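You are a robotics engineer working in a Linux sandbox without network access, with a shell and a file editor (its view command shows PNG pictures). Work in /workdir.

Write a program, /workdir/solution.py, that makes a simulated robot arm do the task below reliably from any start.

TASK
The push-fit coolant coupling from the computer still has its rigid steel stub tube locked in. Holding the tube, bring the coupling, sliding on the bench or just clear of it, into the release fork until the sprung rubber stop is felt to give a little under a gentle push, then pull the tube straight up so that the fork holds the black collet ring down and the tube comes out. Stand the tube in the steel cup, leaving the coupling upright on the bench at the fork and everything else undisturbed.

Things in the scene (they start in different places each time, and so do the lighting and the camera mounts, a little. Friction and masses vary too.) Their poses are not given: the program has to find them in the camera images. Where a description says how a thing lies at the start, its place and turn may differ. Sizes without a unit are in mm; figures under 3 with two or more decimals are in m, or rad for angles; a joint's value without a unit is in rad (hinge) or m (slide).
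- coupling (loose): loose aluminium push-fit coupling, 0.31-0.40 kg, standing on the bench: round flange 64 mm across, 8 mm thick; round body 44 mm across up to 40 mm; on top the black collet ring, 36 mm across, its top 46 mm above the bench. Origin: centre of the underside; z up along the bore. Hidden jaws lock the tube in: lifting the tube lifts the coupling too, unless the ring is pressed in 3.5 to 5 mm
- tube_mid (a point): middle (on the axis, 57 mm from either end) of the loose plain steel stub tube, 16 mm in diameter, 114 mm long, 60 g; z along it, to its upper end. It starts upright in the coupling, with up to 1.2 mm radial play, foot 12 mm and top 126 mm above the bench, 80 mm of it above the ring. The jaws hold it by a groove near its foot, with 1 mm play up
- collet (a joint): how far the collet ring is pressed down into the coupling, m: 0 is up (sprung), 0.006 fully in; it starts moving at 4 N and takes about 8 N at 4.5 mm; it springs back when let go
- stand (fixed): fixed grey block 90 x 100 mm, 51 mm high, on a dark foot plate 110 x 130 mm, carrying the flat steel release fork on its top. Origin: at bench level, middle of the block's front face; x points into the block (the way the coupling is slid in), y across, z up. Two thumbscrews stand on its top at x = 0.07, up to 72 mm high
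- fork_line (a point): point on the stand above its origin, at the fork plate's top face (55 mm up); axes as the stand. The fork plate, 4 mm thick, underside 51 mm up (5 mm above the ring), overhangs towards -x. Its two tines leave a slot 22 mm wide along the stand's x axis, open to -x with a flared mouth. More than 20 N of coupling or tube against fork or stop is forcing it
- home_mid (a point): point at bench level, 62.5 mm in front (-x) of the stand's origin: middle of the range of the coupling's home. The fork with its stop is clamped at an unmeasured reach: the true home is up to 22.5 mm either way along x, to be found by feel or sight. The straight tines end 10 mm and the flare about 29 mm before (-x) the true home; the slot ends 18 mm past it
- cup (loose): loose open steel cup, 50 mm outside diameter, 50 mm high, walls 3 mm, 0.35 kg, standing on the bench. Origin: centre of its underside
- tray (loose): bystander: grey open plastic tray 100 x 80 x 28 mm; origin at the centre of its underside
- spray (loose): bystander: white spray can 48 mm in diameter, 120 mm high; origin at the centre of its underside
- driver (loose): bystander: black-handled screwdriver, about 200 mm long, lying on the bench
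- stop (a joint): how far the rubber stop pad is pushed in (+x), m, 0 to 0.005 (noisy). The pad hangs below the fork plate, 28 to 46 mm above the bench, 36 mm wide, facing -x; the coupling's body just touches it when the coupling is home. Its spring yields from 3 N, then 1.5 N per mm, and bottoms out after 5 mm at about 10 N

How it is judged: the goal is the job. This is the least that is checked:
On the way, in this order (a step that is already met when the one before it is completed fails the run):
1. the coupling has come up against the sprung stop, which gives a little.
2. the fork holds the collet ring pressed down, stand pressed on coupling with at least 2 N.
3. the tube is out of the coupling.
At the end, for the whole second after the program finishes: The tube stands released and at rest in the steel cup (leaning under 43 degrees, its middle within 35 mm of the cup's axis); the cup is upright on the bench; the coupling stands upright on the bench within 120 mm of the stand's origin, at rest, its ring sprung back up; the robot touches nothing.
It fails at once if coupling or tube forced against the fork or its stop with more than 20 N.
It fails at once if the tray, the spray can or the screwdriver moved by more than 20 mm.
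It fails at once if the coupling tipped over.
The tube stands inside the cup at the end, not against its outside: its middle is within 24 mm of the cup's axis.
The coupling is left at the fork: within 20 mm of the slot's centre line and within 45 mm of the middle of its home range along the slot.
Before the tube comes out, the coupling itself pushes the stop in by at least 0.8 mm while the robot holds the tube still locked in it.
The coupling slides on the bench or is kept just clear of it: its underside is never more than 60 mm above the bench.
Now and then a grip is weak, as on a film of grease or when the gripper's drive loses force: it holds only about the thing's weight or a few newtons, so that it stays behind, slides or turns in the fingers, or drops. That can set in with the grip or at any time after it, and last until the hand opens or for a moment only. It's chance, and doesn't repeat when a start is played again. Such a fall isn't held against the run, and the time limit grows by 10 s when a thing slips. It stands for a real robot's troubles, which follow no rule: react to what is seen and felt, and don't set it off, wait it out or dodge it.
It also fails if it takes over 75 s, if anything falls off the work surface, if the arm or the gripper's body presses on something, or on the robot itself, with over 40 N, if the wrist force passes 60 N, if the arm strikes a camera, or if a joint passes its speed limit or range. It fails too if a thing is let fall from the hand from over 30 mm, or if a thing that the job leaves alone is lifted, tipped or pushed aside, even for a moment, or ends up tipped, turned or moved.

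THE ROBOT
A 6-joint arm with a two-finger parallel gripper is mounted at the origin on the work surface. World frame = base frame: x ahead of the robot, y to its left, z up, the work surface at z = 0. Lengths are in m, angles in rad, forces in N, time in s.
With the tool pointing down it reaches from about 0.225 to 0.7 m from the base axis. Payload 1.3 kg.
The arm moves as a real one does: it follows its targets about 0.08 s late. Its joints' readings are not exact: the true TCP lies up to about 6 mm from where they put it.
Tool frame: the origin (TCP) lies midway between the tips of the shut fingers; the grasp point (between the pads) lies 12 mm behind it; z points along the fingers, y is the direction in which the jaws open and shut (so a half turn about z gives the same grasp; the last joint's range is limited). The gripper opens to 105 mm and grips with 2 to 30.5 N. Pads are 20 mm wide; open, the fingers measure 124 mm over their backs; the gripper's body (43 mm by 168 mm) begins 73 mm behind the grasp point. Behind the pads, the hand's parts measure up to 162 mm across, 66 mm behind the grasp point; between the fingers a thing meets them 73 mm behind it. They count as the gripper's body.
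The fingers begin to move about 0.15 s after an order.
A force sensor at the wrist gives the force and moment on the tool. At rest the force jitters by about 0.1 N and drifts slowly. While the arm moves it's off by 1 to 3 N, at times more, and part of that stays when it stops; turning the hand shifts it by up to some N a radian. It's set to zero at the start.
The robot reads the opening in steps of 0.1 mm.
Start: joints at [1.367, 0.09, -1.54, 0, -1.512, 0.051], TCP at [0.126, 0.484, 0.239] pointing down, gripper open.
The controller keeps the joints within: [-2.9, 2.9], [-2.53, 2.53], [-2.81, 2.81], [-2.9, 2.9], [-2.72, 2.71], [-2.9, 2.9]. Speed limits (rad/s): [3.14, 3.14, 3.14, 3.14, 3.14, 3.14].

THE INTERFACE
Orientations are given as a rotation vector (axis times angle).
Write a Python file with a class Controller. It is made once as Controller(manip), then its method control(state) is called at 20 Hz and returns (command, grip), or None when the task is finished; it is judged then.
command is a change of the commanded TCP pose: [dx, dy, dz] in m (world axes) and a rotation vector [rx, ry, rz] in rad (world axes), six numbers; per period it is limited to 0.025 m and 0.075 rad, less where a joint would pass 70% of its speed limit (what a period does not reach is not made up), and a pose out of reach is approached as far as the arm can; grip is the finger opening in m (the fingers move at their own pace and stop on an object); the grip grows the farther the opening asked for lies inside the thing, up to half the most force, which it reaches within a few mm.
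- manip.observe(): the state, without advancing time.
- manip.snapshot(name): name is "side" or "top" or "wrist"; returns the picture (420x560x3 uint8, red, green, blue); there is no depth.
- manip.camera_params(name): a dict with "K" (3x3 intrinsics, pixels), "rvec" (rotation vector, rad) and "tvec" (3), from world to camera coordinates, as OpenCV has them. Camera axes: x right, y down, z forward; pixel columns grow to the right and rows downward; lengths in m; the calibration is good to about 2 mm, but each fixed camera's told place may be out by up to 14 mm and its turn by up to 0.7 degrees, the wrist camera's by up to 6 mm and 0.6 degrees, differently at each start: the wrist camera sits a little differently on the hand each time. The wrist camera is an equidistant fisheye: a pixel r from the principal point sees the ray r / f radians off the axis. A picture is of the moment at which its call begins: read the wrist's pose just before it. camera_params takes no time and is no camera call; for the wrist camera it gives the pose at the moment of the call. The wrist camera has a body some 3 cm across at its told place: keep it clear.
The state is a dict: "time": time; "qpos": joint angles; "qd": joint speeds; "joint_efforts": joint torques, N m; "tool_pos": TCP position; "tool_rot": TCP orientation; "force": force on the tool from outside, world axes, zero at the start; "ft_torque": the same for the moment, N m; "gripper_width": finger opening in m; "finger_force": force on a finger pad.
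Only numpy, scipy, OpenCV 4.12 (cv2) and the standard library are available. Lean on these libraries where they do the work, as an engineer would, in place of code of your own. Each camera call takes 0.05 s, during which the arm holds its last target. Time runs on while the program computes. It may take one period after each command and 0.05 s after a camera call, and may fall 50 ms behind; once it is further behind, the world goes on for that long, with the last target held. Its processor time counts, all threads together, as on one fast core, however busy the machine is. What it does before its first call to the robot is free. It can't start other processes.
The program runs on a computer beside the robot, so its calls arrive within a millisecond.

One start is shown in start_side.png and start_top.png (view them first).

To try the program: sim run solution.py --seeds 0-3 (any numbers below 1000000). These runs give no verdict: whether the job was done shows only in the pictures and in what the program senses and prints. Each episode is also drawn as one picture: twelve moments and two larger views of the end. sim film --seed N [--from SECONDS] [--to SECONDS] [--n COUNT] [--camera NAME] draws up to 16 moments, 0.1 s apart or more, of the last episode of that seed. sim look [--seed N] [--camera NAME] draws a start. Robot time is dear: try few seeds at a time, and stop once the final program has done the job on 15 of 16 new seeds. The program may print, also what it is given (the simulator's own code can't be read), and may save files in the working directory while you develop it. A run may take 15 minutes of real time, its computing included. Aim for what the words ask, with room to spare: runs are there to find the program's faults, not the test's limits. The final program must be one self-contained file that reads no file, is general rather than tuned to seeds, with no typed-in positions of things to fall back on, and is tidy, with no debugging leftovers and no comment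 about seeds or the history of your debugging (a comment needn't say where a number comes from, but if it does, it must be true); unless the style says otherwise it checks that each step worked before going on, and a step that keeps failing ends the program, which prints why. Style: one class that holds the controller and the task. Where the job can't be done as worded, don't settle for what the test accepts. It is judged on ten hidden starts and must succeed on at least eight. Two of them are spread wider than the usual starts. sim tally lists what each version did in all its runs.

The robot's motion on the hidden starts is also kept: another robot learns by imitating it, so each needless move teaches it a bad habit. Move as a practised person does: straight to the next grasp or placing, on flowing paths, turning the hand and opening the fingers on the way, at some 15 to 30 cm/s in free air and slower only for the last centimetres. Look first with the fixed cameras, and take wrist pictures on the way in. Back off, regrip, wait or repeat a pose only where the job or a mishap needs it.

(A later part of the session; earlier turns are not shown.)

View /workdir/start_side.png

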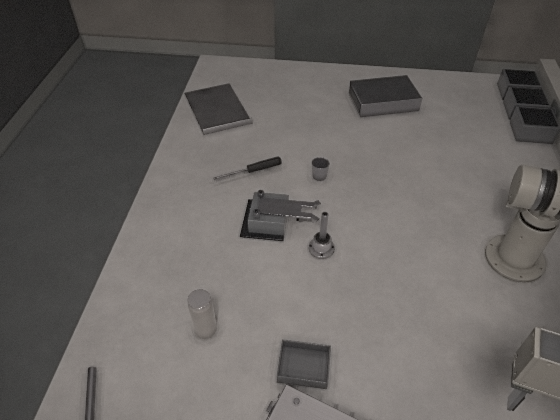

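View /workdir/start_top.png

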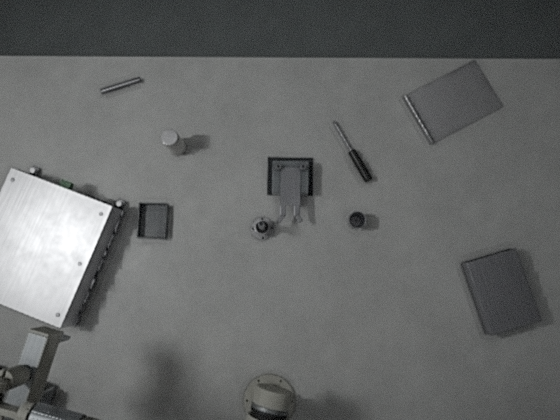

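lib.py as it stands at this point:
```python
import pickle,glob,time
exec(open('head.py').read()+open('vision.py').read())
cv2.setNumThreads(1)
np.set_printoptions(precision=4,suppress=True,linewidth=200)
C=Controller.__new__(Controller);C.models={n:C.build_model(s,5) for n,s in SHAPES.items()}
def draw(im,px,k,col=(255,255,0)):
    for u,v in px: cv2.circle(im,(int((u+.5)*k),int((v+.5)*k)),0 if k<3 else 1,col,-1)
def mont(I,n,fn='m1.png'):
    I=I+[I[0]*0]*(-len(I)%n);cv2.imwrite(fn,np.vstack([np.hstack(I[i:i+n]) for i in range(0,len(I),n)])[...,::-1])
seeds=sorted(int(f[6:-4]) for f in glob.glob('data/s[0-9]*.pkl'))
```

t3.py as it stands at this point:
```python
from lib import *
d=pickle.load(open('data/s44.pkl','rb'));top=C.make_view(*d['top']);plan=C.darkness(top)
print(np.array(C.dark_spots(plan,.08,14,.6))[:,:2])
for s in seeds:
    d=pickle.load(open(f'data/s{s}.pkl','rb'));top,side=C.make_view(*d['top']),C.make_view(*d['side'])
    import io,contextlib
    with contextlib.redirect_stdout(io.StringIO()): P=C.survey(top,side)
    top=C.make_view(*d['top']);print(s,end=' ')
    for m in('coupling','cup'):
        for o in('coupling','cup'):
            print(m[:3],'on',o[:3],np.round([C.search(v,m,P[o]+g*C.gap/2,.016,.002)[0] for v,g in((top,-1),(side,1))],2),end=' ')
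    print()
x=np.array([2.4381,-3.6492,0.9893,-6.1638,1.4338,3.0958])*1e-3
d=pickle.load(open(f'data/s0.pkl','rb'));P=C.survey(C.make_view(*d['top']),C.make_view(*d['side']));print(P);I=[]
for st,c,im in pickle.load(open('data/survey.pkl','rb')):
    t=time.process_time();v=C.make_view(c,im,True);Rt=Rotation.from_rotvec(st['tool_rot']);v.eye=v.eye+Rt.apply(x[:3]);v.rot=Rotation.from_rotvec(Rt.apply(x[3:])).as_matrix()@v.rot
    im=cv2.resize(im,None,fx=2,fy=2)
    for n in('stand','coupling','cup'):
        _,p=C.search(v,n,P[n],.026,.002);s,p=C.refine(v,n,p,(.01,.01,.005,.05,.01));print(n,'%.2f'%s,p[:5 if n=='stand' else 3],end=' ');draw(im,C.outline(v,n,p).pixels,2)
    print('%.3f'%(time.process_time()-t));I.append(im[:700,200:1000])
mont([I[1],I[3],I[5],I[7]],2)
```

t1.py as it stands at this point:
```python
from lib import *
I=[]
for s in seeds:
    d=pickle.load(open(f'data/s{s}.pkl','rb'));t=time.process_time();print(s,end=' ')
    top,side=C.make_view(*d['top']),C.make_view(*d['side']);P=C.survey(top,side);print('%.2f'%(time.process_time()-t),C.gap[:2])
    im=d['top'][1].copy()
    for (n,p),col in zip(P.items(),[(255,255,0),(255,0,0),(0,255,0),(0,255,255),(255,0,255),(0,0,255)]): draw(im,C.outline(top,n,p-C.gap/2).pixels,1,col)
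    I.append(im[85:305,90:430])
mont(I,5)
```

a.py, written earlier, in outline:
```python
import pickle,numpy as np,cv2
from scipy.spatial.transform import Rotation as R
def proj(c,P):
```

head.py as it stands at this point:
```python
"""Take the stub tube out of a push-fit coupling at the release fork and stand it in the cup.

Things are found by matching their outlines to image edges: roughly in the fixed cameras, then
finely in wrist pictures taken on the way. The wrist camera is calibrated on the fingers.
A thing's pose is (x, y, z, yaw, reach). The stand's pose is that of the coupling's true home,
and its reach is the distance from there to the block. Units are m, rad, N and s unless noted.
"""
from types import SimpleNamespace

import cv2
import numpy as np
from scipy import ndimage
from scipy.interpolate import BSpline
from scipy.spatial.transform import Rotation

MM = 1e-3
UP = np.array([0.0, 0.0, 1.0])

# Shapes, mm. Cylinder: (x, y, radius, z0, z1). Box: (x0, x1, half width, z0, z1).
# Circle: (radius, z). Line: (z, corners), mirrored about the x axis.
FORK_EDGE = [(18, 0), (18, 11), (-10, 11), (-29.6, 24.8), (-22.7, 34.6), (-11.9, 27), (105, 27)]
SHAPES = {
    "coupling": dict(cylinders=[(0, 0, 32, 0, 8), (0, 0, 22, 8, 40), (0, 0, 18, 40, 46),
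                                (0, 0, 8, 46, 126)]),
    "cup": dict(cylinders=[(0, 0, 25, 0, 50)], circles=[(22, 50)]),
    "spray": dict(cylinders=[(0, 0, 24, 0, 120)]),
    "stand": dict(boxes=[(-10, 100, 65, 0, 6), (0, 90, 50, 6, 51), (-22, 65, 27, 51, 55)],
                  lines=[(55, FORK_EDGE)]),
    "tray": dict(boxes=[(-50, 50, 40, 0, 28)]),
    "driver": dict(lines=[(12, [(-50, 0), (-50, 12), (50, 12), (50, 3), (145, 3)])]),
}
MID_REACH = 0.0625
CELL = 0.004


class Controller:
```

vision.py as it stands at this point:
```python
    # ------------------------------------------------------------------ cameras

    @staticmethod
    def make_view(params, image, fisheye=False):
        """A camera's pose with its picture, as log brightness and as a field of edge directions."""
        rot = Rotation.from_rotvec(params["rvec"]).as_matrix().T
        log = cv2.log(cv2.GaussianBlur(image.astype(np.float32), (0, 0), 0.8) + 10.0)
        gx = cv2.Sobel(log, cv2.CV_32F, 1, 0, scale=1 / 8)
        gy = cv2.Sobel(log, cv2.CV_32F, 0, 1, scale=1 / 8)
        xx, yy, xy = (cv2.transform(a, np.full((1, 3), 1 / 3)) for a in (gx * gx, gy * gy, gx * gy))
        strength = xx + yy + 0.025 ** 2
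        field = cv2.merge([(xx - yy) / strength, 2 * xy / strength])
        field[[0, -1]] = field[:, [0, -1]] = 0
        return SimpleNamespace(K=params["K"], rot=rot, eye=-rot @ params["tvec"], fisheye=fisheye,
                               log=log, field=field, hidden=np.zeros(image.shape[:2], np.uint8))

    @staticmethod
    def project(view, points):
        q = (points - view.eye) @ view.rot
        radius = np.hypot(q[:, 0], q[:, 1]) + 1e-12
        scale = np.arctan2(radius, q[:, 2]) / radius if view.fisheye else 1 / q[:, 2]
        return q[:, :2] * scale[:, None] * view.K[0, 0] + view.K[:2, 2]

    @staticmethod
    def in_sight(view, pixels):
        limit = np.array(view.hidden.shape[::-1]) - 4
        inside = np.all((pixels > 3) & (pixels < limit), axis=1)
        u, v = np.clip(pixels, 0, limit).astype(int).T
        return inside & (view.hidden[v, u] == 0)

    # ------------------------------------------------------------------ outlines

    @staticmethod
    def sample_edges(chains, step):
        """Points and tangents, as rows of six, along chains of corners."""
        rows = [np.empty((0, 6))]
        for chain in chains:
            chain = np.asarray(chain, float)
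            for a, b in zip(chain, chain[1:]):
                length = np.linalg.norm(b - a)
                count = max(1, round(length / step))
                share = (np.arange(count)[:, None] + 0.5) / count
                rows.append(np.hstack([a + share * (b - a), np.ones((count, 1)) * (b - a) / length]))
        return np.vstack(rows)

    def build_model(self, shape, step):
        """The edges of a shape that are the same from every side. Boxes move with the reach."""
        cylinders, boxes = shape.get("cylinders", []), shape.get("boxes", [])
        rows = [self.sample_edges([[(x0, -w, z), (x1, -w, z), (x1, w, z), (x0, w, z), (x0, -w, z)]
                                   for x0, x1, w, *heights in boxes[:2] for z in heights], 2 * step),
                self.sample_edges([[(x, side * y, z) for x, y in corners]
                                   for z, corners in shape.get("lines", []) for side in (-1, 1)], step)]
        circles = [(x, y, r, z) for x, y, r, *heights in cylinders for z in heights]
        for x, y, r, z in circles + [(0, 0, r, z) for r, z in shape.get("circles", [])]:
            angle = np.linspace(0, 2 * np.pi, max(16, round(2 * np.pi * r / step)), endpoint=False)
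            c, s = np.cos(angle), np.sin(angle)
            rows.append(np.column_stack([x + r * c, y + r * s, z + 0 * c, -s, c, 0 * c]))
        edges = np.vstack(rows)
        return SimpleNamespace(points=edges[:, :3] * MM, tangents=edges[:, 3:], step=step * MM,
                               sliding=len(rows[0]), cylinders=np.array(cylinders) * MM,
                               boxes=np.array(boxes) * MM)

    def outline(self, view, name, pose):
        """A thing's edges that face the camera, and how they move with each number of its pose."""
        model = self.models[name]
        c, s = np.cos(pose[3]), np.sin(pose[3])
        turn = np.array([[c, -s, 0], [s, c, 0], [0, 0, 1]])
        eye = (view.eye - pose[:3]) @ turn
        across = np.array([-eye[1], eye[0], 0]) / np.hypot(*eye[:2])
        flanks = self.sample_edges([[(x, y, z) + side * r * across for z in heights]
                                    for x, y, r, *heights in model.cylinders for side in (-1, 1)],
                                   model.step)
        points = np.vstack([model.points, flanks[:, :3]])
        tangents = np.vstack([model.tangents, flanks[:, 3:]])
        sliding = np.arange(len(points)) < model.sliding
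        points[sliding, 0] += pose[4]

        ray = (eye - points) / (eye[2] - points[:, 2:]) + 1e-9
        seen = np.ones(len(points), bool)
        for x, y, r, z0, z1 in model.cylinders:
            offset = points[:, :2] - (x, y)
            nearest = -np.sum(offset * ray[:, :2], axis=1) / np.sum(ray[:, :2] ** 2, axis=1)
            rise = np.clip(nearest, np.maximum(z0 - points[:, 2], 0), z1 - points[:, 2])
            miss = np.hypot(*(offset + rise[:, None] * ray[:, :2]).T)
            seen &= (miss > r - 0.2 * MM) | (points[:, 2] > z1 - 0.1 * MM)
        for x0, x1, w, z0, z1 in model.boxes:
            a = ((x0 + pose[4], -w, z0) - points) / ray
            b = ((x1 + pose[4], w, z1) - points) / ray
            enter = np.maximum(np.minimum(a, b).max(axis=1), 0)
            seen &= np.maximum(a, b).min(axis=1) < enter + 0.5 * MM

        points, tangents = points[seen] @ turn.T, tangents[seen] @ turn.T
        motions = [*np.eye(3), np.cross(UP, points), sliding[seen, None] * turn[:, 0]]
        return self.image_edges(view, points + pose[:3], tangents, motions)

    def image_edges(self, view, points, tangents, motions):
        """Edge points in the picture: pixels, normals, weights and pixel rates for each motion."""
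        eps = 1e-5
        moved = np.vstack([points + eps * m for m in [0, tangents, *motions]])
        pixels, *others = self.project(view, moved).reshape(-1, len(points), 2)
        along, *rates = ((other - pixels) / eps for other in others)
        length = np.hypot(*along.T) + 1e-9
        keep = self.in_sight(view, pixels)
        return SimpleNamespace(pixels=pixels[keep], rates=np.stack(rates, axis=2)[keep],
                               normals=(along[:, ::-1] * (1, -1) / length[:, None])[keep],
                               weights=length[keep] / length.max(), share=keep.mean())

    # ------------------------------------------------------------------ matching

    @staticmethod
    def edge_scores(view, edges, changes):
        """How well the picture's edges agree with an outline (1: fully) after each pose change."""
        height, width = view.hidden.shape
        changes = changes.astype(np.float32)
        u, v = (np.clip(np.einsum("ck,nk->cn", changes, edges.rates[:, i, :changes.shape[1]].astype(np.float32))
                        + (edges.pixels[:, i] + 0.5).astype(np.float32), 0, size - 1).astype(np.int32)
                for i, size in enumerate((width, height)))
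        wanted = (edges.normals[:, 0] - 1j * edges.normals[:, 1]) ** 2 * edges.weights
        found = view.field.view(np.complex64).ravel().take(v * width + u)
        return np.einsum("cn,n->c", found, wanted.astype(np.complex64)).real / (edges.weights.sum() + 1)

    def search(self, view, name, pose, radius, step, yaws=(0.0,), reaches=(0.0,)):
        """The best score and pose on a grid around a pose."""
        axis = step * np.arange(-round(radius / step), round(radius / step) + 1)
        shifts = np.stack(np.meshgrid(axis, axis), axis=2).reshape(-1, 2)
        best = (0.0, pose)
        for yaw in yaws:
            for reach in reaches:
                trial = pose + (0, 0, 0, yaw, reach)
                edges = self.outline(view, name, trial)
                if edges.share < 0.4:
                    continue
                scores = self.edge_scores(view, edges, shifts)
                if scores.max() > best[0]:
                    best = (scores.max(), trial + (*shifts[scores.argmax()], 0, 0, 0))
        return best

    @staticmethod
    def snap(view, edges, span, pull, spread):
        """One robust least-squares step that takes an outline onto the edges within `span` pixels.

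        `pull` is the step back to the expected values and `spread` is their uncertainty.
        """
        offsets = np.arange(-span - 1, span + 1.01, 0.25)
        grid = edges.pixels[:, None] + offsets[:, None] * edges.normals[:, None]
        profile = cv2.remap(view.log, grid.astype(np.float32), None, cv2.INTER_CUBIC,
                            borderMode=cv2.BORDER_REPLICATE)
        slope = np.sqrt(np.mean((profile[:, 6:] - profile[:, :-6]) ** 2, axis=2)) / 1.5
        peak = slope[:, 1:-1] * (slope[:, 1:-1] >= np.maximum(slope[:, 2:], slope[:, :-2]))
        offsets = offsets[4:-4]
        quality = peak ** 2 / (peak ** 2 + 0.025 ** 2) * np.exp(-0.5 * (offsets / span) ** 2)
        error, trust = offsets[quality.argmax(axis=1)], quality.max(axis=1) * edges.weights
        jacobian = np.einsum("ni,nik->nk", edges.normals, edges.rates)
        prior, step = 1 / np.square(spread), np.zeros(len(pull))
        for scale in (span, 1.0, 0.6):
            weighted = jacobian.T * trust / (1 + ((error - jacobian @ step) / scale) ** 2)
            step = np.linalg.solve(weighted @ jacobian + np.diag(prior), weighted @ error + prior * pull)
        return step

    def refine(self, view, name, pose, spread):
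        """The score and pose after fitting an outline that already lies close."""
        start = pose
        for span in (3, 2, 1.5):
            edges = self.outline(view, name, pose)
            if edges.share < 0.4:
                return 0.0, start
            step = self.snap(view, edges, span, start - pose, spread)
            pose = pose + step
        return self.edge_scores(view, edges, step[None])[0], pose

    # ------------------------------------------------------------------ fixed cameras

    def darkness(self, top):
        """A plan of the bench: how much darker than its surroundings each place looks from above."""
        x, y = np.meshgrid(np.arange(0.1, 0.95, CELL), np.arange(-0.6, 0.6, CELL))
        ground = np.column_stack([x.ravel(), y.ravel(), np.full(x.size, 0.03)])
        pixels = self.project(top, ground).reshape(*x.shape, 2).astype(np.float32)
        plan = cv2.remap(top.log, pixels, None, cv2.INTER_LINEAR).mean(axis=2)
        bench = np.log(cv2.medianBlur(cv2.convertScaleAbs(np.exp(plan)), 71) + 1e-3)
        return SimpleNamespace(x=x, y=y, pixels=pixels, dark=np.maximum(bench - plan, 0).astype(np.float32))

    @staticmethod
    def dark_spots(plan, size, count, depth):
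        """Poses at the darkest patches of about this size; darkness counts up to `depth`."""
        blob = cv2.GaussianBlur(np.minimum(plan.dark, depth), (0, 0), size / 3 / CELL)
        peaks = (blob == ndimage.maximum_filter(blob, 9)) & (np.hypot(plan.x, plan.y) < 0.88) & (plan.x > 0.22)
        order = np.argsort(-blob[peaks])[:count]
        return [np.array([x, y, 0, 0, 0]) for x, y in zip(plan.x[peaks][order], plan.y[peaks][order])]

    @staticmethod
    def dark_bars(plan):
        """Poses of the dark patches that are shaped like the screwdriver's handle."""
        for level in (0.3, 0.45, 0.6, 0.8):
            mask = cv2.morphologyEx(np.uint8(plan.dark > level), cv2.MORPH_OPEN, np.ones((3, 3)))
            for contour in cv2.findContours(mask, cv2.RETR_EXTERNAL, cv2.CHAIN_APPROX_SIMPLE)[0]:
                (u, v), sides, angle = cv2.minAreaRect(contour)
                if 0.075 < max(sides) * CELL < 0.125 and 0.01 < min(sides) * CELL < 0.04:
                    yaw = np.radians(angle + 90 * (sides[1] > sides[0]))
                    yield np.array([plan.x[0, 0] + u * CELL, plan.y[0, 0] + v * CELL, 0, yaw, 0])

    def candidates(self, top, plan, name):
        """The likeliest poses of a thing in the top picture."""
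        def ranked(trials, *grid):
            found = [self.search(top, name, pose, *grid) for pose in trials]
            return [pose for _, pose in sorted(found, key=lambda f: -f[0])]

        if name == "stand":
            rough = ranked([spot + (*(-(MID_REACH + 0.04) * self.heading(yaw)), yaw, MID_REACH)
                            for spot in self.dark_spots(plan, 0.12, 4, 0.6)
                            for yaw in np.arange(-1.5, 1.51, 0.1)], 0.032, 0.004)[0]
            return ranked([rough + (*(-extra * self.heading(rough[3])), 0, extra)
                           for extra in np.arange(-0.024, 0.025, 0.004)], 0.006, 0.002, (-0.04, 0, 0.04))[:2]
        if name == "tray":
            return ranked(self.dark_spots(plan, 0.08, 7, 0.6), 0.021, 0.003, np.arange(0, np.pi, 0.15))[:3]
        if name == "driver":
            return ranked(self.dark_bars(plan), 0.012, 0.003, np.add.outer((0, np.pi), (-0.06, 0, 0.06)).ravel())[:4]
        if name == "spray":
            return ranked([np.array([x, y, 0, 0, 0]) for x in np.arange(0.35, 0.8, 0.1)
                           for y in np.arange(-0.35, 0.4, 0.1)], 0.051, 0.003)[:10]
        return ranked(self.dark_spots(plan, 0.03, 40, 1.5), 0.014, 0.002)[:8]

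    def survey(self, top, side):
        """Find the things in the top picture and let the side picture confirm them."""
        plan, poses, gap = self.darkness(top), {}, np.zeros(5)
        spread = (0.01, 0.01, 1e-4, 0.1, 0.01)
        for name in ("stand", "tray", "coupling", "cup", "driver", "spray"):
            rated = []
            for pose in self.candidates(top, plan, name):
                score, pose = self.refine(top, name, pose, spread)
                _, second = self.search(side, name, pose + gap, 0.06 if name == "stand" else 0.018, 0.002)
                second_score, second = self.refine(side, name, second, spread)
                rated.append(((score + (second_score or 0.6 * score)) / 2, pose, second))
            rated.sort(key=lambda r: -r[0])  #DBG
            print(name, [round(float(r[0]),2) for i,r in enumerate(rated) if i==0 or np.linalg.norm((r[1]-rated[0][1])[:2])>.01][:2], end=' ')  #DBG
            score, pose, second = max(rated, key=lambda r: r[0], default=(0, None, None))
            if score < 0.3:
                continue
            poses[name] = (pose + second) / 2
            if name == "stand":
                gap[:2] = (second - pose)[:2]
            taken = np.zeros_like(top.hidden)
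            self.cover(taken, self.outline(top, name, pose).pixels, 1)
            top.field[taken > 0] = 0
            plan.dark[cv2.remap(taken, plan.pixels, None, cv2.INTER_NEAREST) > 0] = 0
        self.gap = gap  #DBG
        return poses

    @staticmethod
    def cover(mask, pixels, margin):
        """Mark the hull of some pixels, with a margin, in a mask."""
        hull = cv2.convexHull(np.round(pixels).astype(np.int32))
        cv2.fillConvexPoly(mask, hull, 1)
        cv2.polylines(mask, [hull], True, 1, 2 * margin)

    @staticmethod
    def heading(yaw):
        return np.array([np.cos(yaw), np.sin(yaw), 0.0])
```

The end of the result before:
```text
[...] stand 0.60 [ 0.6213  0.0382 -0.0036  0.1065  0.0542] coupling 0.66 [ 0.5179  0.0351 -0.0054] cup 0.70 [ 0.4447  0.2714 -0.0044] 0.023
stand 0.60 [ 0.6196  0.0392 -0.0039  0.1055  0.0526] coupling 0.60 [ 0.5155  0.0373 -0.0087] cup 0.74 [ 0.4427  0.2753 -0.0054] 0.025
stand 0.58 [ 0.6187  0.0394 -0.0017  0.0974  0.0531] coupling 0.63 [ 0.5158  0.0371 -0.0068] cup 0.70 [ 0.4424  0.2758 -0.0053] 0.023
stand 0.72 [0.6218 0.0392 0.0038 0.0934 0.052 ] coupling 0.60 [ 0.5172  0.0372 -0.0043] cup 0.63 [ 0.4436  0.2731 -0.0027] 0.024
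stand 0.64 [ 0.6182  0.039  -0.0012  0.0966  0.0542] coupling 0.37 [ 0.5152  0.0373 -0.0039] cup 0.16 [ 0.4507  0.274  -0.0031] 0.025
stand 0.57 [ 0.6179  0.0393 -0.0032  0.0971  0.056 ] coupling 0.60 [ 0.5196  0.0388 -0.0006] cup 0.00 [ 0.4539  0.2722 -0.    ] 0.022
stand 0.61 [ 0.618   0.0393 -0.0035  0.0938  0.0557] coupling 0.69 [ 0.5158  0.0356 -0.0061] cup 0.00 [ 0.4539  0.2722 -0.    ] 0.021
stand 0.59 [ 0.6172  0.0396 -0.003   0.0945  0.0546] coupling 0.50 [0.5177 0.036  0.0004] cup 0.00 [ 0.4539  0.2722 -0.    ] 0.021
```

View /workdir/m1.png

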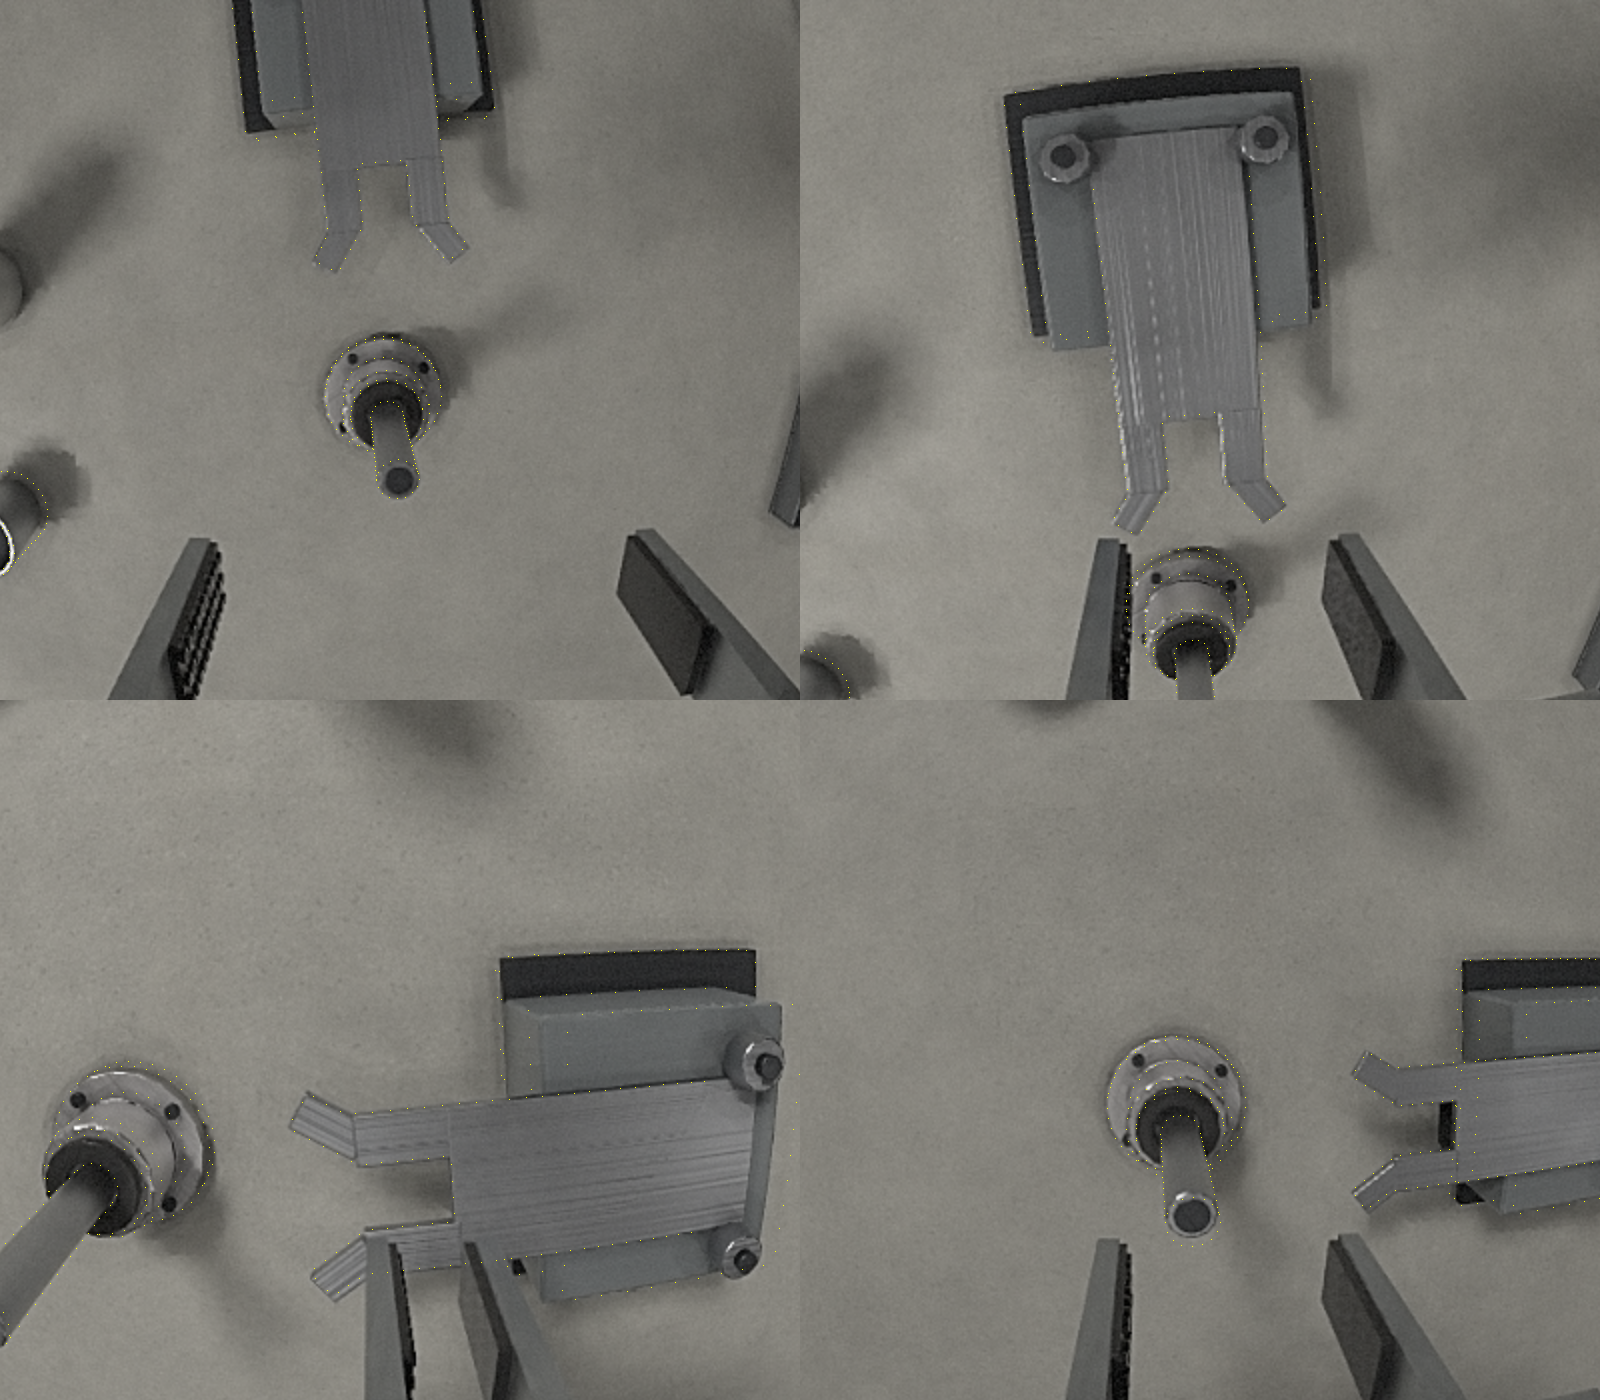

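```bash
cd /workdir; cat > t3.py <<'E'
from lib import *
x=np.array([2.4381,-3.6492,0.9893,-6.1638,1.4338,3.0958])*1e-3
V=[]
for st,c,im in pickle.load(open('data/survey.pkl','rb')):
    v=C.make_view(c,im,True);Rt=Rotation.from_rotvec(st['tool_rot']);v.eye=v.eye+Rt.apply(x[:3]);v.rot=Rotation.from_rotvec(Rt.apply(x[3:])).as_matrix()@v.rot;V.append(v)
def ev(n,p0,show=False):
    o=[C.refine(v,n,C.search(v,n,p0,.004,.001)[1],(.01,.01,.005,.05,.01)) for v in V]
    if show: print(np.array([[s,*p] for s,p in o]))
    return np.mean([s for s,p in o])
def stand(g):
    x0,x1,h,w,tx,ty,ox,oy=g
    C.models['stand']=C.build_model(dict(boxes=[(x0,x1,65,0,h),(0,90,50,h,51),(-22,65,w,51,55)],lines=[(55,[(18,0),(18,11),(-10,11),(tx,ty),(ox,oy),(-11.9,w),(105,w)])]),5)
def coup(g):
    C.models['coupling']=C.build_model(dict(cylinders=SHAPES['coupling']['cylinders'],circles=[(g[0],126)]),5)
for n,f,g,p0 in (('stand',stand,[0,110,6,27,-29.6,24.8,-22.7,34.6],np.array([.618,.039,-.003,.096,.05])),('coupling',coup,[6],np.array([.516,.037,-.003,0,0]))):
  for it in range(2):
    for i in range(len(g)):
        r=[]
        ds=np.array([-2,-1,0,1,2])*(1 if i<3 and n=='stand' else .4)
        for d in ds: h=list(g);h[i]+=d;f(h);r.append(ev(n,p0))
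        g[i]+=float(ds[np.argmax(r)])
        if it: print(i,np.array(r))
  print(g);f(g);ev(n,p0,True)
E
python3 t3.py
```

```text
0 [0.6779 0.6869 0.6924 0.6863 0.683 ]
1 [0.6759 0.6866 0.6924 0.6892 0.6781]
2 [0.6913 0.6907 0.6924 0.6843 0.6695]
3 [0.6467 0.6792 0.6924 0.6746 0.6558]
4 [0.6868 0.6893 0.6924 0.6884 0.6801]
5 [0.6645 0.6817 0.6924 0.6924 0.6895]
6 [0.6886 0.6866 0.6924 0.6889 0.6833]
7 [0.6856 0.6856 0.6924 0.6885 0.6906]
[-2.0, 109.0, 6.0, 27.0, -29.6, 24.8, -22.7, 34.6]
[[ 0.6891  0.6182  0.0363 -0.0054  0.1094  0.05  ]
 [ 0.6354  0.6187  0.0392 -0.0039  0.1057  0.0489]
 [ 0.6122  0.6187  0.0391 -0.0042  0.1052  0.0489]
 [ 0.7894  0.617   0.0386 -0.0038  0.1061  0.0496]
 [ 0.798   0.6172  0.039  -0.0032  0.1008  0.0491]
 [ 0.6825  0.6178  0.0385 -0.0041  0.1009  0.0487]
 [ 0.6908  0.6177  0.038  -0.0056  0.1031  0.049 ]
 [ 0.6422  0.6177  0.0392 -0.004   0.0961  0.0473]]
0 [0.5916 0.6121 0.6126 0.6104 0.6041]
[5.6]
[[ 0.6573  0.5179  0.0358 -0.0044 -0.0009  0.    ]
 [ 0.6145  0.5153  0.0373 -0.0078  0.0001  0.    ]
 [ 0.6407  0.5157  0.037  -0.006   0.0004  0.    ]
 [ 0.6031  0.5145  0.037  -0.0053  0.0006  0.    ]
 [ 0.3633  0.5141  0.0372 -0.0049  0.003   0.    ]
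 [ 0.65    0.5158  0.0353 -0.005   0.001   0.    ]
 [ 0.7274  0.5154  0.0351 -0.0057  0.0015  0.    ]
 [ 0.6444  0.5176  0.036  -0.0039 -0.0005  0.    ]]
```

```bash
cd /workdir; python3 - <<'E'
h=open('head.py').read()
h=h.replace("(-10, 100, 65, 0, 6)","(0, 110, 65, 0, 6)").replace("(0, 0, 8, 46, 126)]),","(0, 0, 8, 46, 126)], circles=[(5.6, 126)]),\n    \"tube\": dict(cylinders=[(0, 0, 8, 0, 114)], circles=[(5.6, 114)]),")
h=h[:h.index("MID_REACH")]+'''# Finger edges in the tool frame, mm, by side; y counts outwards from the gripping face.
FINGER_EDGES = {
    1: [[(9.2, 0, -1.3), (-9.2, 0, -1.3), (-9.2, 0, -45.4), (-9.2, 2.7, -45.4)],
        [(-9.5, 2.7, -47), (-9.5, 2.7, -58)], [(9.5, 2.7, 0), (9.5, 8.2, 0), (9.5, 9.7, -55)]],
    -1: [[(9.2, 1.2, -1.3), (-9.2, 1.2, -1.3), (-9.2, 1.2, -45.4)],
         [(-9.5, 2.8, -47), (-9.5, 2.8, -58)], [(9.5, 2.8, 0), (9.5, 8.2, 0), (9.5, 9.7, -55)]],
}
MID_REACH = 0.0625
CELL = 0.004            # grid of the bench plan

PERIOD = 0.05
SPEED = 0.28            # in free air
ACCELERATION = 0.7
OPEN = 0.05
SHUT = 0.004
GRASP_HEIGHT = 0.072    # finger tips above the bench: low on the tube, yet clear of fork and cup
TUBE_FOOT = 0.012       # above the bench while in the coupling
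SKIM = 0.003            # lift that takes up the jaws' play and keeps the ring below the fork
STOP_PUSH = 5.5         # puts the stop about 2 mm in


class TaskFailed(Exception):
    """The job cannot go on."""


class Controller:
'''
h=h.replace('''class TaskFailed(Exception):
    """The job cannot go on."""


''','')
open('head.py','w').write(h)
s=open('vision.py').read()
s=s.replace('("stand", "tray", "coupling", "cup", "driver", "spray")','("stand", "tray", "cup", "coupling", "driver", "spray")')
s=s.replace("self.dark_spots(plan, 0.08, 7, 0.6), 0.021, 0.003,","self.dark_spots(plan, 0.055, 9, 0.4), 0.027, 0.003,")
a=s.index("            rated = []");b=s.index("            rated.sort")
s=s[:a]+'''            rated = []
            for pose in self.candidates(top, plan, name):
                score, pose = self.search(top, name, pose, 0.002, 0.001)
                second_score, second = self.search(side, name, pose + gap, 0.06 if name == "stand" else 0.018, 0.002)
                rated.append(((score + (second_score or 0.6 * score)) / 2, pose, second))
'''+s[b:]
s=s.replace("            poses[name] = (pose + second) / 2\n","            pose, second = self.refine(top, name, pose, spread)[1], self.refine(side, name, second, spread)[1]\n            poses[name] = (pose + second) / 2\n")
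open('vision.py','w').write(s)
E
python3 t1.py
cat > task.py <<'E'
    """Runs the job as a generator that yields one command each period.

    A step of the job returns None when it worked, or else the reason why it did not.
    """

    def __init__(self, manip):
        cv2.setNumThreads(1)
        self.manip = manip
        self.models = {name: self.build_model(shape, 5) for name, shape in SHAPES.items()}
        self.state = None
        self.position = self.rotation = None    # as commanded
        self.speed = 0.0
        self.grip = OPEN
        self.mount = np.zeros(6)                # shift and turn of the wrist camera, tool frame
        self.poses = {}
        self.seen_close = set()
        self.bench = 0.0                        # height of the bench by the arm's readings
        self.rest_force = np.zeros(3)           # sensor reading with an empty hand
        self.grasp_level = 0.0
        self.offset = np.zeros(3)               # from the TCP to the axis of what is held
        self.job = self.run()

    def control(self, state):
        self.state = state
        return next(self.job, None)

    # ------------------------------------------------------------------ the job

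    def run(self):
        self.position = np.array(self.state["tool_pos"])
        self.rotation = Rotation.from_rotvec(self.state["tool_rot"])
        problem = self.look_around() or (yield from self.free_tube()) or (yield from self.stand_in_cup())
        print(f"Stopped: {problem}." if problem else "The tube stands in the cup.")

    def look_around(self):
        top, side = (self.make_view(self.manip.camera_params(name), self.manip.snapshot(name))
                     for name in ("top", "side"))
        self.poses = self.survey(top, side)
        for name in ("stand", "coupling", "cup"):
            if name not in self.poses:
                return f"the {name} was not found"
        return self.calibrate_wrist()

    def free_tube(self):
        for _ in range(4):
            problem = ((yield from self.grasp()) or (yield from self.carry_to_fork())
                       or (yield from self.push_home()) or (yield from self.pull_tube()))
            if not problem:
                return None
            print(f"Letting go: {problem}.")
            yield from self.let_go()
        return problem

    def grasp(self):
        """Take the tube from above with the jaws along the slot, so that the pads bear the push."""
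        def aim():
            return np.r_[self.poses["coupling"][:2], self.bench + GRASP_HEIGHT]

        def look():
            self.locate(self.wrist_view(), *self.poses)

        self.grip = OPEN
        rotation = Rotation.from_euler("xz", (np.pi, self.poses["stand"][3] + np.pi / 2))
        if np.linalg.norm((aim() - self.position)[:2]) > 0.015:
            path = self.rounded([self.position, aim() + 0.125 * UP, aim()], 0.055)
            yield from self.follow(path, SPEED, aim, rotation, look, (0.33, 0.22, 0.13, 0.075, 0.04), slow=0.07)
        else:
            yield from self.follow(self.rounded([self.position, aim()]), 0.1)
        if not {"coupling", "stand"} <= self.seen_close:
            return "the wrist camera does not see the coupling and the stand"
        self.grip = SHUT
        yield from self.hold(3)
        self.rest_force = self.state["force"]
        for _ in range(30):
            yield from self.hold(1)
            if self.state["finger_force"] > 8 or self.state["gripper_width"] < 0.012:
                break
        self.grasp_level = self.state["tool_pos"][2]
        self.offset = (self.poses["coupling"][:3] - self.state["tool_pos"]) * (1, 1, 0)
        return None if self.holding() else "the fingers did not close on the tube"

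    def carry_to_fork(self):
        def aim():
            mouth = self.poses["stand"][:3] - 0.036 * self.heading(self.poses["stand"][3])
            return np.r_[mouth[:2], self.grasp_level + SKIM] - self.offset

        def look():
            view = self.wrist_view()
            self.locate(view, "stand")
            lift = max(view.tool[2] - self.grasp_level - 0.001, 0)
            self.poses["coupling"][:3] = np.r_[(view.tool + self.offset)[:2], self.bench + lift]
            if self.locate(view, "coupling"):
                self.offset = (self.poses["coupling"][:3] - view.tool) * (1, 1, 0)

        def watch():
            if not self.holding():
                return "the tube slipped from the fingers"
            if np.linalg.norm(self.load()[:2]) > 8 or self.load()[2] > 4:
                return "the coupling caught on something"
            return None

        route = self.plan_route(self.poses["coupling"][:2], (aim() + self.offset)[:2])
        path = np.vstack([self.position, route - self.offset + self.grasp_level * UP])
        return (yield from self.follow(path, 0.18, aim, None, look, (0.06, 0.02), watch, slow=0.03, end_speed=0.045))

    def push_home(self):
        """Slide along the slot, yielding to its sides, until the stop pushes back."""
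        home, along = self.poses["stand"][:3], self.heading(self.poses["stand"][3])
        across = np.cross(UP, along)
        free = self.load()
        while True:
            depth = (self.state["tool_pos"] + self.offset - home) @ along
            force = self.load() - free
            if depth < -0.004 and np.linalg.norm(force[:2]) < 2:
                free = free + 0.3 * force
            push, side = -force @ along, force @ across
            if push > STOP_PUSH or depth > 0.014 or not self.holding():
                break
            speed = np.clip(-3.0 * depth - 0.012, 0.01, 0.045)
            give = 0.0002 * np.clip(side - np.clip(side, -1.5, 1.5), -3, 3)
            yield self.command(self.position + speed * PERIOD * along + give * across)
        yield from self.hold(3)
        push = (free - self.load()) @ along
        print("push", push, depth, self.state["time"])  #DBG
        if depth < -0.006:
            return "the coupling caught on the fork before its home"
        if push < STOP_PUSH - 1 or not self.holding():
            return "the stop was not felt to give"
        return None

    def pull_tube(self):
        """Ease off the stop and pull up: the load builds as the ring goes in, then drops."""
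        along = self.heading(self.poses["stand"][3])
        ease, peak = 0.003, 0.0
        while True:
            pull, rise = -self.load()[2], self.state["tool_pos"][2] - self.grasp_level
            peak = max(peak, pull)
            if peak > 8 and pull < 3 and rise > 0.011:
                print("peak", peak, rise, self.state["time"])  #DBG
                self.speed = 0.02
                return None
            if pull > 20:
                return "the tube does not come out"
            if rise > 0.024 or not self.holding():
                return "the fingers slid on the tube"
            back = min(ease, 0.0008)
            ease -= back
            yield self.command(self.position + 0.02 * PERIOD * UP - back * along)

    def let_go(self):
        yield from self.hold(1)
        while self.position[2] > self.grasp_level and self.load()[2] < 2:
            yield self.command(self.position - 0.03 * PERIOD * UP)
        self.grip = OPEN
        yield from self.hold(10)
        self.poses["coupling"][:3] = np.r_[(self.position + self.offset)[:2], self.bench]
        self.locate(self.wrist_view(), "coupling")

    def stand_in_cup(self):
        hang = GRASP_HEIGHT - TUBE_FOOT

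        def aim():
            return np.r_[self.poses["cup"][:2], self.bench + hang + 0.011] - self.offset

        def look():
            view = self.wrist_view()
            self.poses["tube"] = np.r_[view.tool + self.offset - hang * UP, 0, 0]
            self.locate(view, "tube", "cup")

        level = self.bench + 0.16
        path = self.rounded([self.position, np.r_[self.position[:2], level], np.r_[aim()[:2], level], aim()], 0.035)
        yield from self.follow(path, SPEED, aim, None, look, (0.2, 0.12, 0.07), slow=0.05, end_speed=0.02)
        free = self.load()
        while self.load()[2] - free[2] < 2.0 and self.position[2] > self.bench + hang - 0.004:
            yield self.command(self.position - 0.015 * PERIOD * UP)
        self.grip = 0.04
        yield self.command(self.position + 0.001 * UP)
        yield from self.hold(8)
        yield from self.follow(self.rounded([self.position, self.position + 0.08 * UP]), 0.2)
        self.locate(self.wrist_view(), "cup")
        return None

    # ------------------------------------------------------------------ feeling

    def load(self):
        return self.state["force"] - self.rest_force

    def holding(self):
        return 0.012 < self.state["gripper_width"] < 0.02

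    # ------------------------------------------------------------------ moving

    def command(self, position, rotation=None):
        rotation = self.rotation if rotation is None else rotation
        change = np.r_[position - self.position, (rotation * self.rotation.inv()).as_rotvec()]
        self.position, self.rotation = position, rotation
        return change, self.grip

    def hold(self, periods):
        self.speed = 0.0
        for _ in range(periods):
            yield self.command(self.position)

    @staticmethod
    def rounded(corners, radius=0.0):
        """A path along straight lines, with each corner cut by a curve."""
        share = np.linspace(0, 1, 25)[:, None]
        parts = [corners[0]]
        for before, corner, after in zip(corners, corners[1:], corners[2:]):
            a, b = ((end - corner) * min(0.5, radius / (np.linalg.norm(end - corner) + 1e-9))
                    for end in (before, after))
            parts.append(corner + (1 - share) ** 2 * a + share ** 2 * b)
        return np.vstack(parts + [corners[-1]])

    def schedule(self, path, speed, slow, end_speed):
        """Evenly spaced points of a path, their times and the distance left from each."""
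        arc = np.r_[0, np.cumsum(np.linalg.norm(np.diff(path, axis=0), axis=1) + 1e-9)]
        even, step = np.linspace(0, arc[-1], max(5, round(arc[-1] / 0.003)), retstep=True)
        points = np.column_stack([np.interp(even, arc, axis) for axis in path.T])
        left = arc[-1] - even
        bend = np.pad(np.linalg.norm(np.diff(points, 2, axis=0), axis=1), 1) / step ** 2
        limit = np.minimum(np.where(left < slow, min(speed, 0.11), speed) ** 2, ACCELERATION / (bend + 1e-9))
        limit[0], limit[-1] = self.speed ** 2, end_speed ** 2
        speeds = np.sqrt(np.min(limit + 2 * ACCELERATION * np.abs(even[:, None] - even), axis=1))
        return points, np.r_[0, np.cumsum(2 * step / (speeds[1:] + speeds[:-1]))], left

    def follow(self, path, speed, aim=None, rotation=None, look=None, look_at=(), watch=None,
               slow=0.0, end_speed=0.0):
        """Travel a path, turning the hand on the way and going gently for the last `slow` metres.

        `look` is called at each of the distances `look_at` from the end, the path is bent to
        end at the latest `aim()`, and a problem that `watch` reports ends the move.
        """
        points, times, left = self.schedule(path, speed, slow, end_speed)
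        start = self.rotation
        turn = np.zeros(3) if rotation is None else (rotation * start.inv()).as_rotvec()
        times *= max(1, 1.6 * np.linalg.norm(turn) / times[-1])
        times *= np.ceil(times[-1] / PERIOD) * PERIOD / times[-1]
        looks = [np.interp(-distance, -left, times) for distance in look_at if distance < left[0]]
        clock, shift, looked = 0.0, np.zeros(3), False
        while clock < times[-1] - 1e-6:
            # The arm waits while a picture is taken: the steps on either side make up for that.
            due = bool(looks) and clock + PERIOD >= looks[0] and not looked
            tick = min(PERIOD * (1.5 if due or looked else 1), times[-1] - clock)
            if aim:
                shift += (aim() - points[-1] - shift) * max(0.25, tick / (times[-1] - clock))
            clock += tick
            share = min(1, clock / (0.8 * times[-1]))
            yield self.command(np.array([np.interp(clock, times, axis) for axis in points.T]) + shift,
                               Rotation.from_rotvec(turn * share ** 2 * (3 - 2 * share)) * start)
            problem, looked = watch and watch(), due
            if due and not problem:
                looks.pop(0)
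                problem = look()
            if problem:
                self.speed = 0.0
                return problem
        self.speed = end_speed
        return None

    def plan_route(self, start, end):
        """The coupling's way (x, y, lift): a curve around things that runs into the slot's line.

        Where going around would be a long detour, it passes just above the tray or the screwdriver.
        """
        def distance(name, x0=0.0, x1=0.0, half_width=0.0):
            if name not in self.poses:
                return np.ones(curves.shape[:2])
            x, y, _, yaw, _ = self.poses[name]
            local = (curves[..., 0] - x + 1j * (curves[..., 1] - y)) * np.exp(-1j * yaw)
            return np.hypot(local.real - np.clip(local.real, x0, x1), np.maximum(abs(local.imag) - half_width, 0))

        along, reach = self.heading(self.poses["stand"][3])[:2], self.poses["stand"][4]
        grid = np.linspace(-1, 1, 15) * (0.05 + 0.5 * np.linalg.norm(end - start))
        controls = np.array([[start, (2 * start + end) / 3 + (x, y), end - lead * along, end]
                             for x in grid for y in grid for lead in (0.025, 0.05, 0.08, 0.13)])
        t = np.linspace(0, 1, 50)
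        curves = np.einsum("kt,ckd->ctd", [(1 - t) ** 3, 3 * t * (1 - t) ** 2, 3 * t ** 2 * (1 - t), t ** 3], controls)
        steps = np.gradient(curves[..., 0] + 1j * curves[..., 1], axis=1) + 1e-9

        fork = distance("stand", -0.03, reach, 0.035)
        beside = distance("stand", -1, 1) > 0.006
        room = np.min([distance("cup") - 0.057, distance("spray") - 0.066,
                       distance("stand", reach, reach + 0.11, 0.065) - 0.032,
                       np.where(beside, fork - 0.002, 1)], axis=0)
        lift = np.max([np.where(distance("tray", -0.05, 0.05, 0.04) < 0.042, 0.04, SKIM),
                       np.where(distance("driver", -0.05, 0.05, 0.013) < 0.042, 0.038, SKIM),
                       np.where(distance("driver", 0.05, 0.15, 0.004) < 0.042, 0.028, SKIM)], axis=0)
        toll = 1 + 2000 * np.maximum(0.016 - room, 0) + (lift > SKIM) * (1 + 2000 * np.maximum(0.06 - fork, 0))
        bending = np.angle(steps[:, 1:] / steps[:, :-1]) ** 2 / abs(steps[:, 1:])
        best = np.argmin(np.sum(abs(steps) * toll, axis=1) + 0.0003 * bending.sum(axis=1))
        arc = np.cumsum(abs(steps[best]))
        return np.column_stack([curves[best], np.max(lift[best] - abs(arc[:, None] - arc), axis=1)])

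    # ------------------------------------------------------------------ wrist camera

    def wrist_view(self, mask_hand=True):
        state, params = self.manip.observe(), self.manip.camera_params("wrist")
        image = self.manip.snapshot("wrist")
        view = self.make_view(params, image, fisheye=True)
        view.tool, view.width = np.array(state["tool_pos"]), state["gripper_width"]
        view.hand = Rotation.from_rotvec(state["tool_rot"])
        self.move_camera(view, self.mount)
        if mask_hand:
            half = view.width / 2 / MM
            for side in (-1, 1):
                for box in (((-10, 10), (half, half + 10), (0, -80)), ((-20, 20), (half - 6, half + 40), (-76, -90))):
                    corners = np.stack(np.meshgrid(*box), axis=3).reshape(-1, 3) * (MM, side * MM, MM)
                    self.cover(view.hidden, self.project(view, view.tool + view.hand.apply(corners)), 3)
            body = [(0.0215, y, -0.085) for y in np.linspace(-0.1, 0.1, 15)]
            edge = self.project(view, view.tool + view.hand.apply(body))
            cv2.fillPoly(view.hidden, [np.int32(np.vstack([edge, edge[::-1] + (0, 300)]))], 1)
        self.shots.append(dict(t=state["time"], state=state, params=params, image=image, hidden=view.hidden, fits=[], mount=self.mount.copy()))  #DBG
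        return view

    @staticmethod
    def move_camera(view, change):
        view.eye = view.eye + view.hand.apply(change[:3])
        view.rot = Rotation.from_rotvec(view.hand.apply(change[3:])).as_matrix() @ view.rot

    def calibrate_wrist(self):
        """Find how the camera really sits on the hand from where it sees the fingers."""
        def fingers():
            axes = view.hand.as_matrix().T
            motions = [*-axes, *(np.cross(points - view.eye, axis) for axis in axes)]
            return self.image_edges(view, points, view.hand.apply(rows[:, 3:]), motions)

        view = self.wrist_view(mask_hand=False)
        rows = self.sample_edges([(np.array(chain) * MM + (0, view.width / 2, 0)) * (1, side, 1)
                                  for side, chains in FINGER_EDGES.items() for chain in chains], 0.002)
        points = view.tool + view.hand.apply(rows[:, :3])
        axis = np.arange(-8, 8.1, 0.8) * MM
        shifts = np.stack(np.meshgrid(axis, axis, axis[::2]), axis=3).reshape(-1, 3)
        self.mount = np.r_[shifts[self.edge_scores(view, fingers(), shifts).argmax()], 0, 0, 0]
        self.move_camera(view, self.mount)
        for span in (3, 2, 1.5):
            change = self.snap(view, fingers(), span, -self.mount, [0.006] * 3 + [0.008] * 3)
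            self.move_camera(view, change)
            self.mount += change
        score = self.edge_scores(view, fingers(), np.zeros((1, 3)))[0]
        print("mount", self.mount * 1e3, score)  #DBG
        return None if score > 0.3 else "the wrist camera does not see the fingers"

    def locate(self, view, *names):
        """Update the poses of things from a wrist picture; true if all of them were seen."""
        found = 0
        for name in names:
            pose = self.poses[name].copy()
            if name not in ("coupling", "tube") or not self.holding():
                pose[2] = self.bench
            if self.outline(view, name, pose).share < 0.55:
                continue
            grid = (0.008, 0.001) if name in self.seen_close else (0.026, 0.002)
            _, pose = self.search(view, name, pose, *grid)
            score, pose = self.refine(view, name, pose, (0.01, 0.01, 0.004 if name in ("stand", "tube") else 2e-4, 0.05, 0.01))
            self.shots[-1]["fits"].append((name, score, pose.copy()))  #DBG
            if score > 0.35:
                self.poses[name] = pose
                self.seen_close.add(name)
                found += 1
                if name == "stand":
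                    self.bench = np.clip(pose[2], -0.008, 0.008)
        return found == len(names)

E
cat > build.sh <<'E'
cat head.py task.py vision.py > dev.py; grep -v '#DBG' dev.py > solution.py
cat >> dev.py <<'X'

import pickle
np.set_printoptions(precision=4,suppress=True,linewidth=200)
_C=Controller
class Controller(_C):
    def __init__(s,m): s.shots=[];s.log=[];s.n=0;super().__init__(m)
    def control(s,st):
        if not s.log: s.key=int(abs(s.manip.camera_params('top')['tvec'][0])*1e7)
        o=super().control(st)
        g=s.job;nm=[]
        while g is not None: nm.append(g.__name__);g=g.gi_yieldfrom
        rec=(st,s.position.copy(),s.grip,'/'.join(nm[1:]),s.rest_force);s.log.append(1)
        with open('/workdir/data/run_%d.tmp'%s.key,'ab') as f: pickle.dump((rec,s.shots[s.n:]),f)
        s.n=len(s.shots)
        return o
X
E
cat > go.sh <<'E'
sh build.sh; for s in "$@"; do sim run dev.py --seeds $s | grep -v '^1 run'; mv data/run_*.tmp data/r$s.pkl; done
E
cat > show.py <<'E'
from lib import *
import sys
def load(s):
    L,S=[],[]
    with open(f'data/r{s}.pkl','rb') as f:
        while True:
            try: r,sh=pickle.load(f)
            except EOFError: return L,S
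            L.append(r);S+=sh
def view(h):
    v=C.make_view(h['params'],h['image'],True);Rt=Rotation.from_rotvec(h['state']['tool_rot']);x=h['mount'];v.eye=v.eye+Rt.apply(x[:3]);v.rot=Rotation.from_rotvec(Rt.apply(x[3:])).as_matrix()@v.rot;v.hidden=h['hidden'];v.tool=h['state']['tool_pos'];v.hand=Rt;return v
if __name__=='__main__':
  L,S=load(sys.argv[1])
  if len(sys.argv)>2:
    for st,p,g,nm,f0 in L[::int(sys.argv[4]) if len(sys.argv)>4 else 1]:
        if float(sys.argv[2])<=st['time']<=float(sys.argv[3]):
            print('%.2f'%st['time'],'%.1f %.1f %.1f'%tuple(st['tool_pos']*1e3),'| %.1f %.1f %.1f'%tuple((p-st['tool_pos'])*1e3),'| F %.1f %.1f %.1f'%tuple(st['force']-f0),'| T %.2f %.2f'%tuple(st['ft_torque'][:2]),'w %.1f %.1f'%(st['gripper_width']*1e3,st['finger_force']),nm.replace('free_tube/','')[:9])
  else:
    I=[]
    for h in S[1:]:
        v=view(h);im=h['image'].copy();im[cv2.morphologyEx(v.hidden,cv2.MORPH_GRADIENT,np.ones((2,2)))>0]=(0,0,255)
        print('%.2f'%h['t'],np.round(h['state']['tool_pos']*1e3,1),' '.join('%s %.2f %s'%(n[:4],s,np.round(p[:5 if n=='stand' else 3]*1e3,1)) for n,s,p in h['fits']))
        for n,s,p in h['fits']: draw(im,C.outline(v,n,p).pixels,1,(255,255,0) if s>.35 else (255,0,0))
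        I.append(cv2.putText(im,'%.2f'%h['t'],(5,15),0,.5,(255,255,0)))
    mont(I,4)
E
sh go.sh 0; python3 show.py 0;  python3 show.py 0 3.5 20
```

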